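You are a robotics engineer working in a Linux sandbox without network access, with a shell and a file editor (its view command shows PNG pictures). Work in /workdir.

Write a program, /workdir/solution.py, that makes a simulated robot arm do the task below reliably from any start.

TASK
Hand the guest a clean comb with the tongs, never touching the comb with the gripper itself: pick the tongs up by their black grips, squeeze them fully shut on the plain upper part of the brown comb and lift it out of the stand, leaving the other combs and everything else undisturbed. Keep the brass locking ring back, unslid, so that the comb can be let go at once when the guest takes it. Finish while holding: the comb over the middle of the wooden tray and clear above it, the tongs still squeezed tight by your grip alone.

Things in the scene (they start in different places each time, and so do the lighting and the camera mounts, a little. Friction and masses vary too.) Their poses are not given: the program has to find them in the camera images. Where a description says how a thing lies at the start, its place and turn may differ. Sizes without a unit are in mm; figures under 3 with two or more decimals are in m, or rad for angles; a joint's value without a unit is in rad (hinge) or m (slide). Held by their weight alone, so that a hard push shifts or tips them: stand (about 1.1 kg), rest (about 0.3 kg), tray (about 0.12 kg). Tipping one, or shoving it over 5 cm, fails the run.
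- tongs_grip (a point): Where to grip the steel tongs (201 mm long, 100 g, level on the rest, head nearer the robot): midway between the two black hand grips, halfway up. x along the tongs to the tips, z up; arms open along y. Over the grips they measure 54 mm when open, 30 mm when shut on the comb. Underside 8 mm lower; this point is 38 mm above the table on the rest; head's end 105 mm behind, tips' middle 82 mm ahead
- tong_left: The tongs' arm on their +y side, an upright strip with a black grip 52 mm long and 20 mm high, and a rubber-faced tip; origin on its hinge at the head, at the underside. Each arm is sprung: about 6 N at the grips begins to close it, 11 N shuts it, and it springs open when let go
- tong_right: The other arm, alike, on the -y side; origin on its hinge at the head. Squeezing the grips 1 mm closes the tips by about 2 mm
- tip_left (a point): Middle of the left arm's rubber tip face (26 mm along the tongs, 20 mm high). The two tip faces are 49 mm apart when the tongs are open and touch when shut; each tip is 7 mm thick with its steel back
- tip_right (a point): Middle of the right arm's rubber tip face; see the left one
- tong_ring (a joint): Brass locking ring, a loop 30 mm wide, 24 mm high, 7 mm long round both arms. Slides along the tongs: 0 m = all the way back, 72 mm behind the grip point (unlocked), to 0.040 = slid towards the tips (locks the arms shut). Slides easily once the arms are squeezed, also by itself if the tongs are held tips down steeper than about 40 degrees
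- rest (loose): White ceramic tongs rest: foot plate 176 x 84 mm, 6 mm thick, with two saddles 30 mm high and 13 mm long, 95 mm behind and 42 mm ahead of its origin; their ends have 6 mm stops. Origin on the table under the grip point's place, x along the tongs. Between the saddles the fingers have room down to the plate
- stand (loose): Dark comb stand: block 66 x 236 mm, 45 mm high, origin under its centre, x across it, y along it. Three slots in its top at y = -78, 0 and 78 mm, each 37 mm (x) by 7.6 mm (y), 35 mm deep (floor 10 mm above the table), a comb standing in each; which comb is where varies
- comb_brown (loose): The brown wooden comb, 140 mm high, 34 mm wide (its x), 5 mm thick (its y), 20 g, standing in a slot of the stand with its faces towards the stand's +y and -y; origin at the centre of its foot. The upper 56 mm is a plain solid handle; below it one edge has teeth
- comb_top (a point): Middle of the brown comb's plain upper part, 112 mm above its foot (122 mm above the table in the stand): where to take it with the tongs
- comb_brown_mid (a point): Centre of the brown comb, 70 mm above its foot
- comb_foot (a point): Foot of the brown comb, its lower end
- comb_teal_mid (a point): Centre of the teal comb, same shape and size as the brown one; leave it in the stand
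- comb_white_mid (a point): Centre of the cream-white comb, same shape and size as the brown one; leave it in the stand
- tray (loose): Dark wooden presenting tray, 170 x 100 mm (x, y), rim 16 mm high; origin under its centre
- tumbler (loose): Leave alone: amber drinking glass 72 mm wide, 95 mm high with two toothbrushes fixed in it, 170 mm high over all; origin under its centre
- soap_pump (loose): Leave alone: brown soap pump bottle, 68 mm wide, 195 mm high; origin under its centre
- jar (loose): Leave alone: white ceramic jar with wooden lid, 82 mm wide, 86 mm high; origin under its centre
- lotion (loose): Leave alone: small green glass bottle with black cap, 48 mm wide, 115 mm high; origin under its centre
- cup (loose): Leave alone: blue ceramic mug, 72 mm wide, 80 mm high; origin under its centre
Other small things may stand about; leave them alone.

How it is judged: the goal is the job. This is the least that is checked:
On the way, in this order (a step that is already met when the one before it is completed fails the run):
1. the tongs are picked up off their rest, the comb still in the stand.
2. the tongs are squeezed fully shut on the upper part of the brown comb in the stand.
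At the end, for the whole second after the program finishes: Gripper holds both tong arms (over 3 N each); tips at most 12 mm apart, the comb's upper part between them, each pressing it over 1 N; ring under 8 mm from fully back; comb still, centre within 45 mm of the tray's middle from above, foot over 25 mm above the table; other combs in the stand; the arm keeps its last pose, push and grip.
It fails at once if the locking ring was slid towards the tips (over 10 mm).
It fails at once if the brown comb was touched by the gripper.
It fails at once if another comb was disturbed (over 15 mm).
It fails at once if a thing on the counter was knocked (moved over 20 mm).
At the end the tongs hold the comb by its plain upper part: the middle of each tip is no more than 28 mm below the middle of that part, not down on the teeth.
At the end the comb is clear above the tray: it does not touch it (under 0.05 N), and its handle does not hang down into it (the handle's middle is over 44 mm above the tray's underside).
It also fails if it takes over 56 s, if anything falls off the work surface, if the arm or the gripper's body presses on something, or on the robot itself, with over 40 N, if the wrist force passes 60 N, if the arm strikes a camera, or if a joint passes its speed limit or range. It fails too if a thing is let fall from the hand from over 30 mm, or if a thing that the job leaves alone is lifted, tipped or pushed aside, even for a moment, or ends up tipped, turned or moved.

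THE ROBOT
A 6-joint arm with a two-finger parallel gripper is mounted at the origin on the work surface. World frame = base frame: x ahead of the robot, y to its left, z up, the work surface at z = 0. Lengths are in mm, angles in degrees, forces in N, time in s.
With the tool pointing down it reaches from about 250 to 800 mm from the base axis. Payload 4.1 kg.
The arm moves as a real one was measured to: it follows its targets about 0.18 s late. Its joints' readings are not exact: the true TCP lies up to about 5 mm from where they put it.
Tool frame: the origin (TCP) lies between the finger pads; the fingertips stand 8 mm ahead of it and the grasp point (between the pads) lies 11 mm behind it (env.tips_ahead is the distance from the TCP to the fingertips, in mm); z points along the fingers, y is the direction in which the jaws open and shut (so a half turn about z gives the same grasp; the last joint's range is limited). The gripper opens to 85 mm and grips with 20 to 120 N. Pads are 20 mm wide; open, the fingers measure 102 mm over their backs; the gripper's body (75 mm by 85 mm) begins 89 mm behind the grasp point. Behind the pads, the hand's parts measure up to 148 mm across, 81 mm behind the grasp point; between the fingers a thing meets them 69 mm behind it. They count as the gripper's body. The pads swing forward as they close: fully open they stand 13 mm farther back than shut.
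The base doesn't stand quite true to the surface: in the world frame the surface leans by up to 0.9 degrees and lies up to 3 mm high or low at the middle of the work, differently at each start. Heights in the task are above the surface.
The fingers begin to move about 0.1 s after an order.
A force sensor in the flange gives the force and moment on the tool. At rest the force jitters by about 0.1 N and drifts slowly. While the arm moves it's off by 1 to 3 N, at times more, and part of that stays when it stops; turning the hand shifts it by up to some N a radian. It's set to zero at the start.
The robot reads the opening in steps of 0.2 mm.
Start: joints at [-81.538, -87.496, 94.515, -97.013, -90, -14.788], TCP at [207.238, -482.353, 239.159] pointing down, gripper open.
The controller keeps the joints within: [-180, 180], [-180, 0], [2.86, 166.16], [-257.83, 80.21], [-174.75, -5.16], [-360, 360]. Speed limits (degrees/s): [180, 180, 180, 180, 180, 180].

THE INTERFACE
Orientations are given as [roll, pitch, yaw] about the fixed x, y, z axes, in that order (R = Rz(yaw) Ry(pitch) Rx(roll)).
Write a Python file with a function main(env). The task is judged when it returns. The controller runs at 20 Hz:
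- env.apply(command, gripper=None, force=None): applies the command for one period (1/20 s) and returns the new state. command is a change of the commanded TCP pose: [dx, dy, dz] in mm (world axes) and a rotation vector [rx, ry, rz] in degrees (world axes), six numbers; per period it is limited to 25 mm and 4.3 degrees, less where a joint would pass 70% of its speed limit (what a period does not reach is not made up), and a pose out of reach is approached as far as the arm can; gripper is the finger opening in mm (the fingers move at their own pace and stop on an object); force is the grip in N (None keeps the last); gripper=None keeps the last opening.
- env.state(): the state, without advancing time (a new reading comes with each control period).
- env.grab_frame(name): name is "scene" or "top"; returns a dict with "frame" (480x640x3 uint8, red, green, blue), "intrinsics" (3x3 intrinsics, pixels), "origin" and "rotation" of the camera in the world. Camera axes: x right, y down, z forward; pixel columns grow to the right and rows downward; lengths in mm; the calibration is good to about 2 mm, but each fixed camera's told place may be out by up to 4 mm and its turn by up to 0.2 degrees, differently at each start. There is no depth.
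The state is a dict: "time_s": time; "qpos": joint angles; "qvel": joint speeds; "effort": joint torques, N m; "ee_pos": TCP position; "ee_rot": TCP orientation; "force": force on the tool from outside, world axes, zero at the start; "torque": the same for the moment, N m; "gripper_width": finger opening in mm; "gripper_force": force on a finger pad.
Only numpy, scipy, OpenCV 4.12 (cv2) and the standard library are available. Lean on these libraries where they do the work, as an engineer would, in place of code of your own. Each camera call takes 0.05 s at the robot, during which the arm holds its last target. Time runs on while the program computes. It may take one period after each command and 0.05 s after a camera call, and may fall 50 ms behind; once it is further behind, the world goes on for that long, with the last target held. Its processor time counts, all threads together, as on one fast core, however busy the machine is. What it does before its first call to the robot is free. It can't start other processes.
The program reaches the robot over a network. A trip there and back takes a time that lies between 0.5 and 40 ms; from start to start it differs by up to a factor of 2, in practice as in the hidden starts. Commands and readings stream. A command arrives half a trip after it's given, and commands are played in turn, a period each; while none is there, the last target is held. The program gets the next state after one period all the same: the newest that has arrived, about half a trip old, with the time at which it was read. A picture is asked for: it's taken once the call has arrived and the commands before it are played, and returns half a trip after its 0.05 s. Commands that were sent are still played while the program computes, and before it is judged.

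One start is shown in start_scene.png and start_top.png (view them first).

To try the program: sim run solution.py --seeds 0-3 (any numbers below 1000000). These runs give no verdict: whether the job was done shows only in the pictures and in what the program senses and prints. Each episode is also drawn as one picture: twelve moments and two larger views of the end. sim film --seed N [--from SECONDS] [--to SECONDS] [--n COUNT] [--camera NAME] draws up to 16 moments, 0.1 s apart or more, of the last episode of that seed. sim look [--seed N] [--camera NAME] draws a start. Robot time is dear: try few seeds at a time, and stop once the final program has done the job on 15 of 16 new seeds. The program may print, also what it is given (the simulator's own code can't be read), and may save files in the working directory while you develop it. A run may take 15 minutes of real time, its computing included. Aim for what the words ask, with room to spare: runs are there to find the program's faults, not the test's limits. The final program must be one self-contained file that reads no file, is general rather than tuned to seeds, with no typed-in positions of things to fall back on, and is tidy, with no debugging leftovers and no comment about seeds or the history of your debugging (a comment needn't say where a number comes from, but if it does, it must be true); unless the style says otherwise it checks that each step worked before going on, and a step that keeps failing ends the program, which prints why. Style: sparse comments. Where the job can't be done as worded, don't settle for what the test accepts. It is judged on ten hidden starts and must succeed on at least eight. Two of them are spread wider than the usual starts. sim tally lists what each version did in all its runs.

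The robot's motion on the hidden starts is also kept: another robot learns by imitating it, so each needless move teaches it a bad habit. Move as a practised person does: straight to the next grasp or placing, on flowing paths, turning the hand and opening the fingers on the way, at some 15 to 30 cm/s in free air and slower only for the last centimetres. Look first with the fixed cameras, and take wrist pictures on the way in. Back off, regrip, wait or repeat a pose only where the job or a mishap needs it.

View /workdir/start_scene.png

View /workdir/start_top.png

```bash
cd /workdir; ls -la; sim --help; python3 -V; nproc
```

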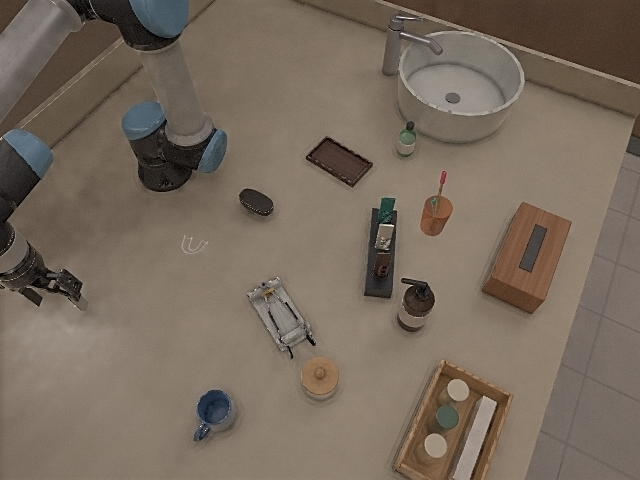

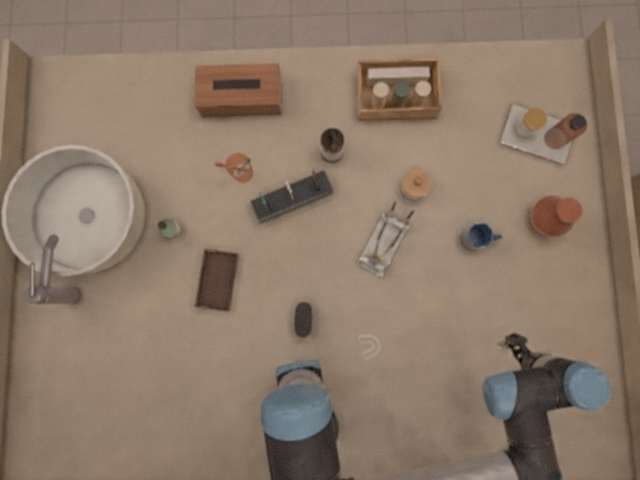

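```text
total 776
drwxr-xr-x  3 agent agent   4096 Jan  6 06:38 .
drwxr-xr-x 23 root  root    4096 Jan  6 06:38 ..
drwxr-xr-x  2 agent agent   4096 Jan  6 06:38 pics
-rw-r--r--  1 agent agent 408859 Jan  1  1970 start_scene.png
-rw-r--r--  1 agent agent 371045 Jan  1  1970 start_top.png
usage: sim [-h] {run,look,film,tally} ...

positional arguments:
  {run,look,film,tally}

options:
  -h, --help            show this help message and exit
Python 3.13.15
4
```

```bash
cd /workdir; for c in run look film tally; do sim $c --help; done; ls pics; sim look --seed 1; ls -la pics
```

```text
usage: sim run [-h] [--seeds SEEDS] [--film] program

positional arguments:
  program

options:
  -h, --help     show this help message and exit
  --seeds SEEDS
  --film
usage: sim look [-h] [--seed SEED] [--camera CAMERA]

options:
  -h, --help       show this help message and exit
  --seed SEED
  --camera CAMERA
usage: sim film [-h] [--seed SEED] [--from START] [--to STOP] [--n N]
                [--camera CAMERA]

options:
  -h, --help       show this help message and exit
  --seed SEED
  --from START
  --to STOP
  --n N
  --camera CAMERA
usage: sim tally [-h] [program]

positional arguments:
  program

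options:
  -h, --help  show this help message and exit
picture: /workdir/pics/look_1.png
total 424
drwxr-xr-x 2 agent agent   4096 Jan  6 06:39 .
drwxr-xr-x 3 agent agent   4096 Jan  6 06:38 ..
-rw-r--r-- 1 agent agent 423349 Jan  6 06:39 look_1.png
```

```bash
cd /workdir; mkdir -p data; cat > cap.py <<'E'
import numpy as np, pickle, time, hashlib
def main(env):
    s=env.state()
    fr={n:[env.grab_frame(n) for _ in range(4)] for n in ("scene","top")}
    print(s, env.tips_ahead, [a for a in dir(env) if not a.startswith('_')])
    for n in fr: print(n,{k:np.round(v,3).tolist() for k,v in fr[n][0].items() if k!='frame'})
    import os
    k=len(os.listdir('/workdir/data'))
    name='/workdir/data/%s.pkl'%hashlib.md5(np.array(fr['top'][0]['origin']).tobytes()).hexdigest()[:6]
    pickle.dump((s,fr),open(name,'wb')); print(name)
E
time sim run cap.py --seeds 0-5; ls data
```

View /workdir/pics/look_1.png

```text
seed 0: ran (2.04 s, 0.07 s of it while the program computed)
  peaks (forces smoothed over 0.04 s; joint_speed as a share of its limit): {'wrist_N': 0.02, 'joint_speed': 0.0}
  printed:
    {'time_s': 0.0, 'qpos': array([-81.53785301, -87.49615571,  94.51534707, -97.01321387,
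           -90.00021046, -14.78849906]), 'qvel': array([ 0.05023077, -0.00780306, -0.04739179, -0.05053614, -0.03346614,
            0.00287553]), 'effort': array([-1.17748007e-01, -2.45724456e+01, -2.29603247e+01, -2.55606157e+00,
           -7.26197609e-03,  1.56149531e-02]), 'ee_pos': array([ 207.23608734, -482.35264277,  239.15471578]), 'ee_rot': array([-1.79998678e+02,  5.83319877e-03, -6.67493539e+01]), 'force': array([0., 0., 0.]), 'torque': array([-5.78733315e-05, -8.14296264e-04,  4.92576279e-04]), 'gripper_force': 0.0, 'gripper_width': 85.49799999999999} 8.0 ['Unreachable', 'apply', 'grab_frame', 'state', 'tips_ahead']
    scene {'intrinsics': [[495.757, 0.0, 321.549], [0.0, 495.757, 239.494], [0.0, 0.0, 1.0]], 'origin': [810.881, -578.845, 1130.429], 'rotation': [-149.928, -0.167, 26.467]}
    top {'intrinsics': [[480.361, 0.0, 315.528], [0.0, 480.361, 231.907], [0.0, 0.0, 1.0]], 'origin': [356.994, -61.519, 1413.858], 'rotation': [-171.321, 0.393, -90.338]}
    /workdir/data/0d6802.pkl
seed 1: ran (2.01 s)
  peaks (forces smoothed over 0.04 s; joint_speed as a share of its limit): {'wrist_N': 0.02, 'joint_speed': 0.0}
  printed:
    {'time_s': 0.0, 'qpos': array([-81.53785301, -87.49615571,  94.51534707, -97.01321387,
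           -90.00021046, -14.78781151]), 'qvel': array([-0.00385679,  0.01392904, -0.07858893,  0.02370953,  0.02524383,
            0.0493504 ]), 'effort': array([  0.3429836 , -24.92107219, -22.90787653,  -2.53746204,
             0.05832811,   0.03642992]), 'ee_pos': array([ 207.23608734, -482.35264277,  239.15471578]), 'ee_rot': array([-1.79998678e+02,  5.83321464e-03, -6.67500414e+01]), 'force': array([0., 0., 0.]), 'torque': array([0.00943816, 0.00629174, 0.0035564 ]), 'gripper_force': 0.0, 'gripper_width': 85.49799999999999} 8.0 ['Unreachable', 'apply', 'grab_frame', 'state', 'tips_ahead']
    scene {'intrinsics': [[495.757, 0.0, 321.549], [0.0, 495.757, 239.494], [0.0, 0.0, 1.0]], 'origin': [826.097, -590.488, 1092.796], 'rotation': [-148.021, 0.388, 25.809]}
    top {'intrinsics': [[480.361, 0.0, 315.528], [0.0, 480.361, 231.907], [0.0, 0.0, 1.0]], 'origin': [359.427, -38.716, 1436.259], 'rotation': [-171.601, 0.123, -91.149]}
    /workdir/data/278c72.pkl
seed 2: ran (2.12 s, 0.1 s of it while the program computed)
  peaks (forces smoothed over 0.04 s; joint_speed as a share of its limit): {'wrist_N': 0.02, 'joint_speed': 0.0}
  printed:
    {'time_s': 0.0, 'qpos': array([-81.53716546, -87.49615571,  94.51534707, -97.01321387,
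           -90.00021046, -14.78781151]), 'qvel': array([ 0.00902487, -0.03657179,  0.05124081,  0.00552053,  0.02848957,
           -0.03514668]), 'effort': array([-2.24540940e-01, -2.45924088e+01, -2.29685428e+01, -2.55960987e+00,
           -9.20617260e-03, -2.81365777e-02]), 'ee_pos': array([ 207.24187555, -482.3501559 ,  239.15471578]), 'ee_rot': array([-1.79998678e+02,  5.83321464e-03, -6.67493539e+01]), 'force': array([0., 0., 0.]), 'torque': array([-0.00014489,  0.00137116,  0.00103398]), 'gripper_force': 0.0, 'gripper_width': 85.49799999999999} 8.0 ['Unreachable', 'apply', 'grab_frame', 'state', 'tips_ahead']
    scene {'intrinsics': [[495.757, 0.0, 321.549], [0.0, 495.757, 239.494], [0.0, 0.0, 1.0]], 'origin': [827.578, -576.472, 1114.643], 'rotation': [-150.26, 0.309, 26.476]}
    top {'intrinsics': [[480.361, 0.0, 315.528], [0.0, 480.361, 231.907], [0.0, 0.0, 1.0]], 'origin': [347.479, -36.935, 1435.968], 'rotation': [-170.983, -0.791, -89.155]}
    /workdir/data/2aa05c.pkl
seed 3: ran (2.01 s)
  peaks (forces smoothed over 0.04 s; joint_speed as a share of its limit): {'wrist_N': 0.05, 'joint_speed': 0.0}
  printed:
    {'time_s': 0.0, 'qpos': array([-81.53785301, -87.49615571,  94.51534707, -97.01321387,
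           -90.00021046, -14.78781151]), 'qvel': array([-0.03724347,  0.03097943,  0.02601757,  0.00172516, -0.00493031,
           -0.0255848 ]), 'effort': array([-4.11365431e-01, -2.49662919e+01, -2.29423311e+01, -2.50256742e+00,
           -9.57900730e-03, -5.62887857e-03]), 'ee_pos': array([ 207.23608734, -482.35264277,  239.15471578]), 'ee_rot': array([-1.79998678e+02,  5.83321464e-03, -6.67500414e+01]), 'force': array([0., 0., 0.]), 'torque': array([-0.00743014,  0.00116376,  0.00566418]), 'gripper_force': 0.0, 'gripper_width': 85.49799999999999} 8.0 ['Unreachable', 'apply', 'grab_frame', 'state', 'tips_ahead']
    scene {'intrinsics': [[495.757, 0.0, 321.549], [0.0, 495.757, 239.494], [0.0, 0.0, 1.0]], 'origin': [812.415, -585.575, 1120.467], 'rotation': [-150.357, -0.716, 26.899]}
    top {'intrinsics': [[480.361, 0.0, 315.528], [0.0, 480.361, 231.907], [0.0, 0.0, 1.0]], 'origin': [343.156, -45.107, 1433.003], 'rotation': [-171.731, 0.593, -88.665]}
    /workdir/data/9d1d2b.pkl
seed 4: ran (2.0 s)
  peaks (forces smoothed over 0.04 s; joint_speed as a share of its limit): {'wrist_N': 0.02, 'joint_speed': 0.0}
  printed:
    {'time_s': 0.0, 'qpos': array([-81.53785301, -87.49615571,  94.51534707, -97.01321387,
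           -90.00021046, -14.78781151]), 'qvel': array([-0.02407666,  0.00066664, -0.00914461, -0.02196288, -0.00778111,
            0.00933819]), 'effort': array([ 2.82477293e-01, -2.50814601e+01, -2.29288127e+01, -2.52489021e+00,
           -2.18623395e-02, -2.14172947e-02]), 'ee_pos': array([ 207.23608734, -482.35264277,  239.15471578]), 'ee_rot': array([-1.79998678e+02,  5.83321464e-03, -6.67500414e+01]), 'force': array([0., 0., 0.]), 'torque': array([ 0.00131805, -0.00246519,  0.01153588]), 'gripper_force': 0.0, 'gripper_width': 85.49799999999999} 8.0 ['Unreachable', 'apply', 'grab_frame', 'state', 'tips_ahead']
    scene {'intrinsics': [[495.757, 0.0, 321.549], [0.0, 495.757, 239.494], [0.0, 0.0, 1.0]], 'origin': [836.762, -552.082, 1120.94], 'rotation': [-149.115, 0.902, 28.073]}
    top {'intrinsics': [[480.361, 0.0, 315.528], [0.0, 480.361, 231.907], [0.0, 0.0, 1.0]], 'origin': [354.94, -48.896, 1442.957], 'rotation': [-171.285, 0.497, -89.248]}
    /workdir/data/56f229.pkl
seed 5: ran (2.0 s)
  peaks (forces smoothed over 0.04 s; joint_speed as a share of its limit): {'wrist_N': 0.03, 'joint_speed': 0.0}
  printed:
    {'time_s': 0.0, 'qpos': array([-81.53785301, -87.49615571,  94.51534707, -97.01321387,
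           -90.00021046, -14.78849906]), 'qvel': array([ 0.03578868,  0.0714682 , -0.01483684, -0.0802245 ,  0.04893821,
           -0.02065101]), 'effort': array([-2.11178368e-01, -2.45764858e+01, -2.30283570e+01, -2.53082790e+00,
           -5.04265892e-02,  1.82080992e-02]), 'ee_pos': array([ 207.23608734, -482.35264277,  239.15471578]), 'ee_rot': array([-1.79998678e+02,  5.83319877e-03, -6.67493539e+01]), 'force': array([0., 0., 0.]), 'torque': array([-0.01110202, -0.0039047 , -0.00094716]), 'gripper_force': 0.0, 'gripper_width': 85.49799999999999} 8.0 ['Unreachable', 'apply', 'grab_frame', 'state', 'tips_ahead']
    scene {'intrinsics': [[495.757, 0.0, 321.549], [0.0, 495.757, 239.494], [0.0, 0.0, 1.0]], 'origin': [816.266, -597.229, 1110.956], 'rotation': [-149.068, -0.858, 25.913]}
    top {'intrinsics': [[480.361, 0.0, 315.528], [0.0, 480.361, 231.907], [0.0, 0.0, 1.0]], 'origin': [350.905, -45.767, 1424.495], 'rotation': [-171.557, -0.07, -90.845]}
    /workdir/data/2875c8.pkl
6 run
0d6802.pkl
278c72.pkl
2875c8.pkl
2aa05c.pkl
56f229.pkl
9d1d2b.pkl

real	1m14.291s
user	0m0.058s
sys	0m0.009s
```

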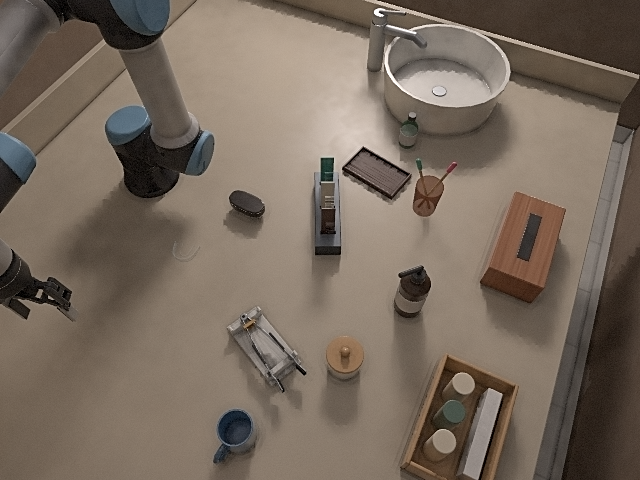

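```bash
cd /workdir; cd data; i=0; for f in 0d6802 278c72 2aa05c 9d1d2b 56f229 2875c8; do mv $f.pkl s$i.pkl; i=$((i+1)); done; cd ..
cat > vis.py <<'E'
import numpy as np, pickle, cv2
from scipy.spatial.transform import Rotation as Rot
def load(i):
    s,fr=pickle.load(open(f'data/s{i}.pkl','rb')); out={}
    for n in fr:
        f=fr[n][0]; out[n]=dict(img=np.mean([g['frame'] for g in fr[n]],0).astype(np.float32),K=np.array(f['intrinsics']),o=np.array(f['origin']),R=Rot.from_euler('xyz',f['rotation'],degrees=True).as_matrix(),raw=f['frame'])
    return out
def proj(c,P):
    q=(np.asarray(P,float)-c['o'])@c['R']@c['K'].T; return q[...,:2]/q[...,2:]
def rect(c,z,x0=200,x1=850,y0=-500,y1=450,s=1.5):
    X,Y=np.meshgrid(np.arange(x1,x0,-s),np.arange(y1,y0,-s),indexing='ij')
    uv=proj(c,np.stack([X,Y,X*0+z],-1)).astype(np.float32)
    return cv2.remap(c['img'],uv[...,0],uv[...,1],cv2.INTER_CUBIC)
def save(n,im): cv2.imwrite(n,np.clip(im,0,255).astype(np.uint8)[...,::-1])
if __name__=='__main__':
    ims=[rect(load(i)['top'],30) for i in range(6)]
    save('m.png',np.vstack([np.hstack(ims[:3]),np.hstack(ims[3:])]))
    ims=[load(i)['scene']['img'] for i in range(6)]
    save('m2.png',np.vstack([np.hstack(ims[:3]),np.hstack(ims[3:])]))
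E
python3 vis.py
```

View /workdir/m.png

View /workdir/m2.png

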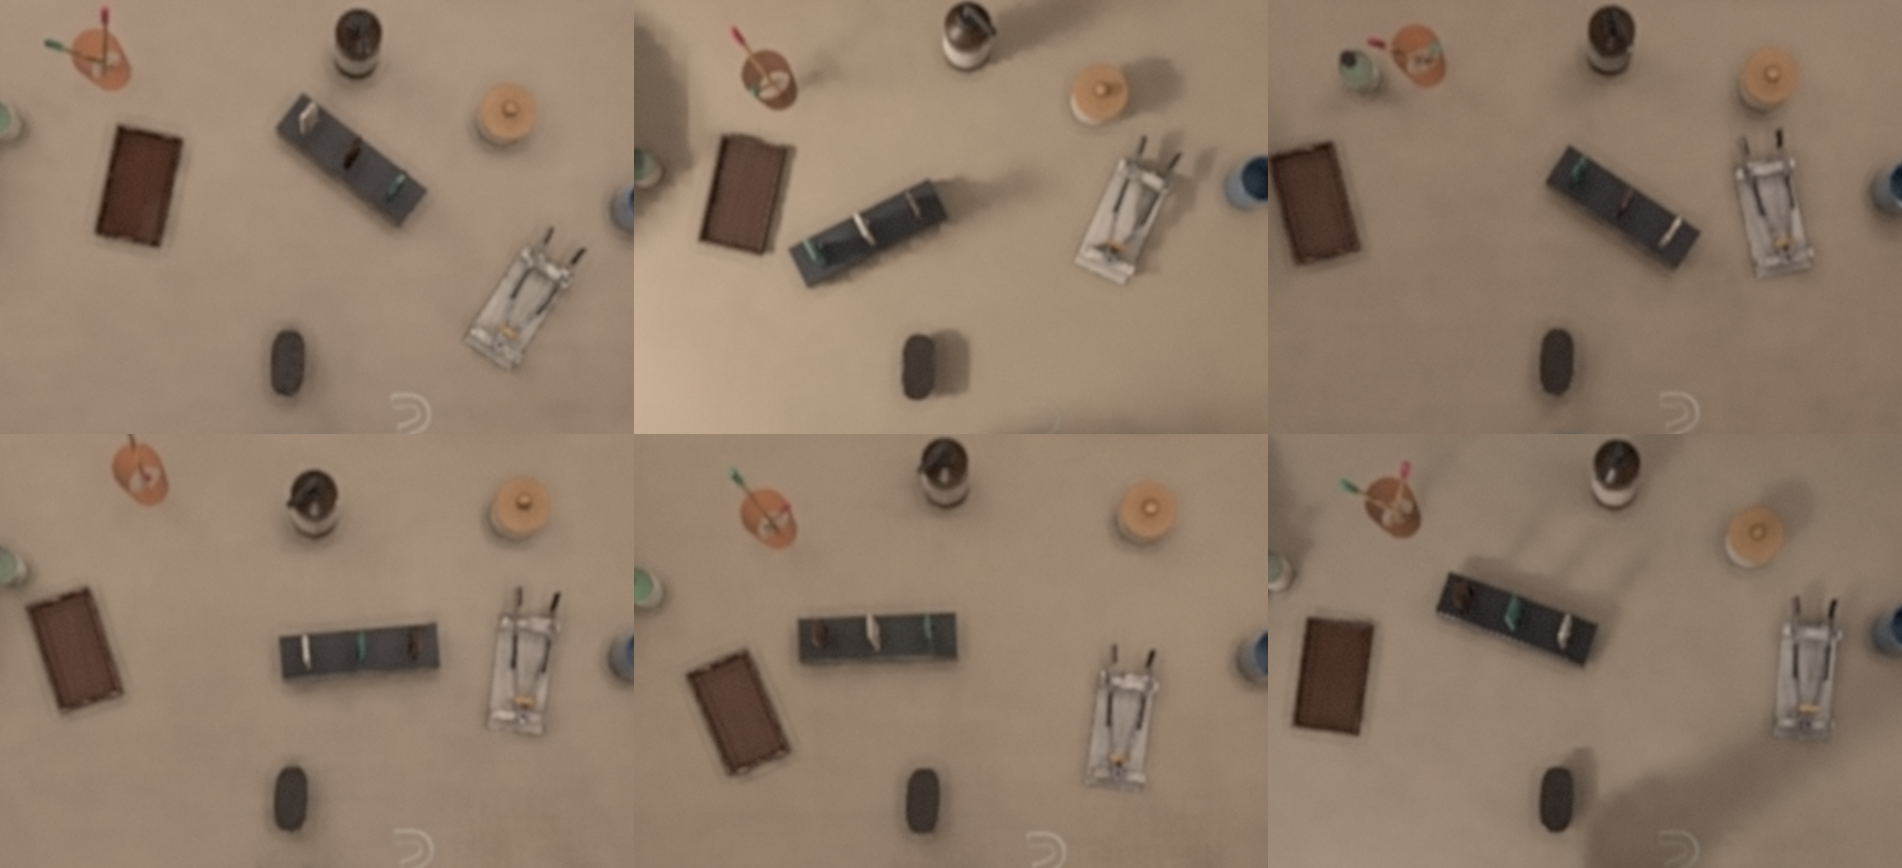

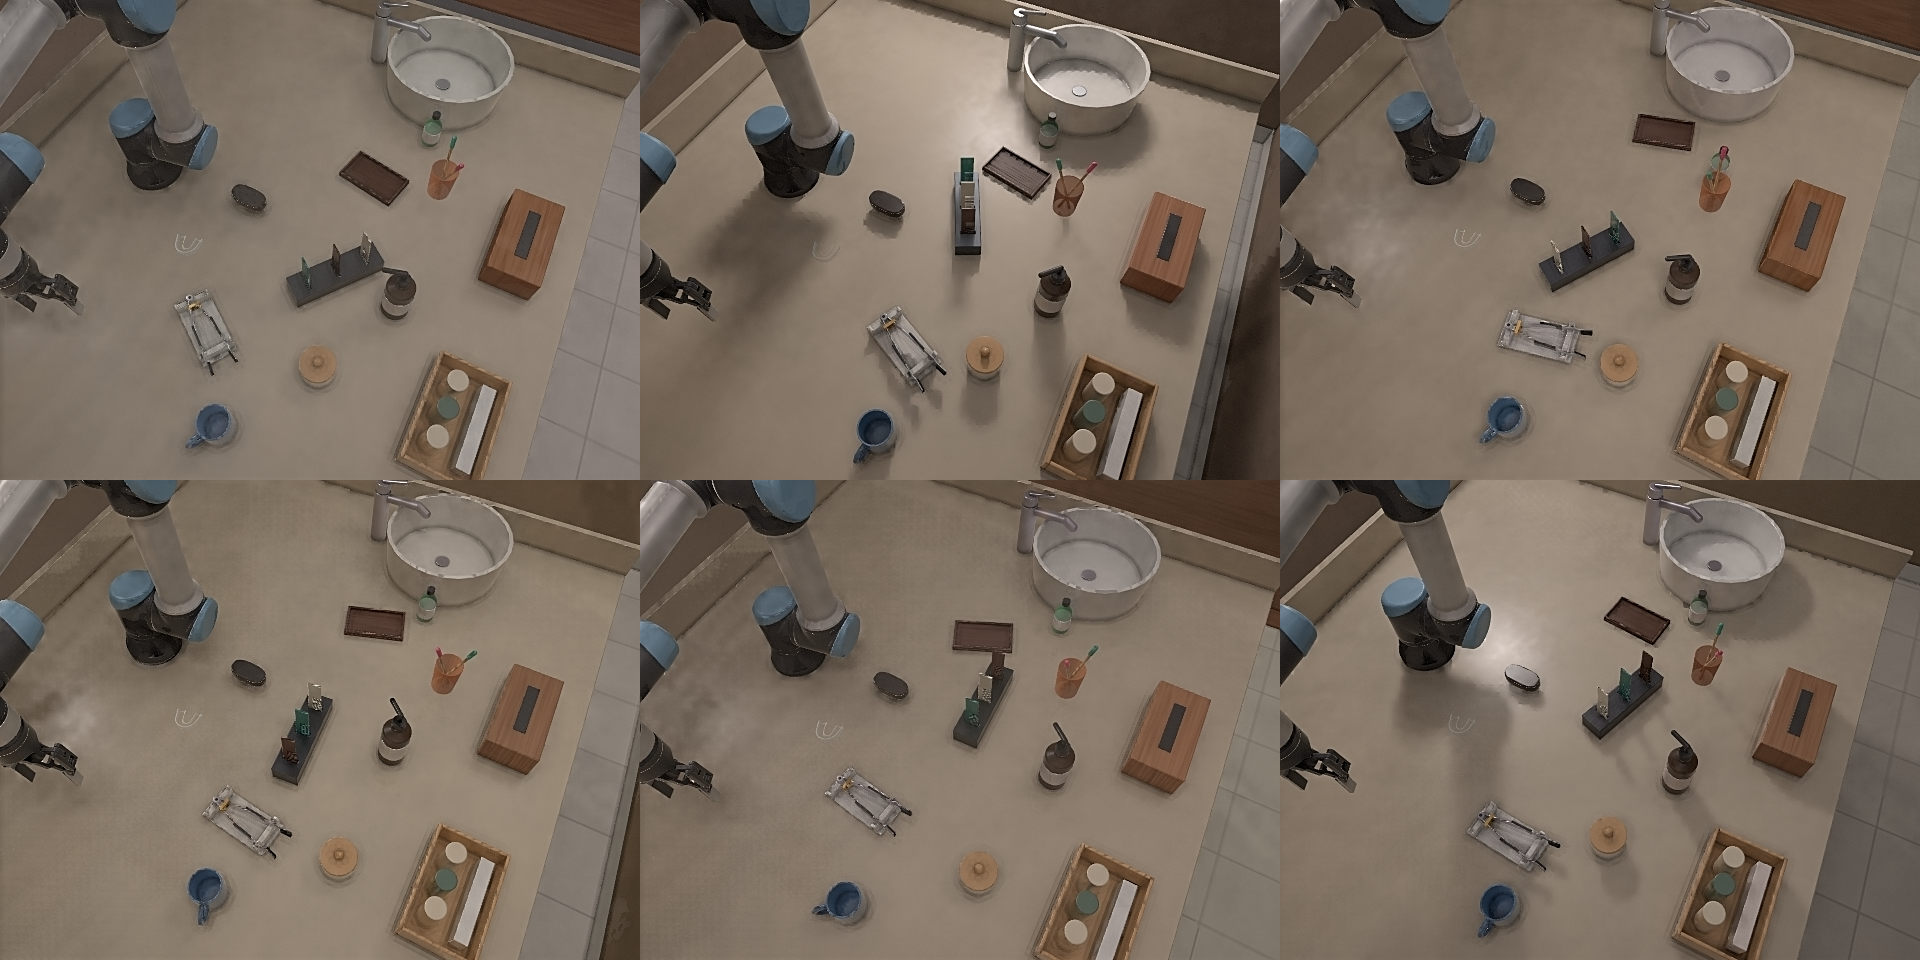

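```bash
cd /workdir; cat > v2.py <<'E'
from vis import *
T=[(400,-340),(520,-290),(540,-310),(510,-330),(420,-280),(480,-350)]
S=[(610,-80),(510,100),(540,-90),(530,-90),(540,80),(575,80)]
rows=[]
for n in('top','scene'):
    rows.append(np.hstack([rect(load(i)[n],40,T[i][0]-140,T[i][0]+140,T[i][1]-105,T[i][1]+105,.65) for i in range(6)]))
save('m.png',np.vstack(rows)*1.3)
rows=[]
for n in('top','scene'):
  r=[]
  for i in range(6):
    c=load(i)[n]; u,v=proj(c,[*S[i],60]).astype(int)
    r.append(cv2.resize(c['img'][v-60:v+60,u-60:u+60],None,fx=5,fy=5,interpolation=cv2.INTER_CUBIC))
  rows+= [np.hstack(r[:3]),np.hstack(r[3:])]
save('m2.png',np.vstack(rows[:2])*1.5);save('m3.png',np.vstack(rows[2:])*1.5)
E
python3 v2.py
```

View /workdir/m.png

View /workdir/m2.png

View /workdir/m3.png

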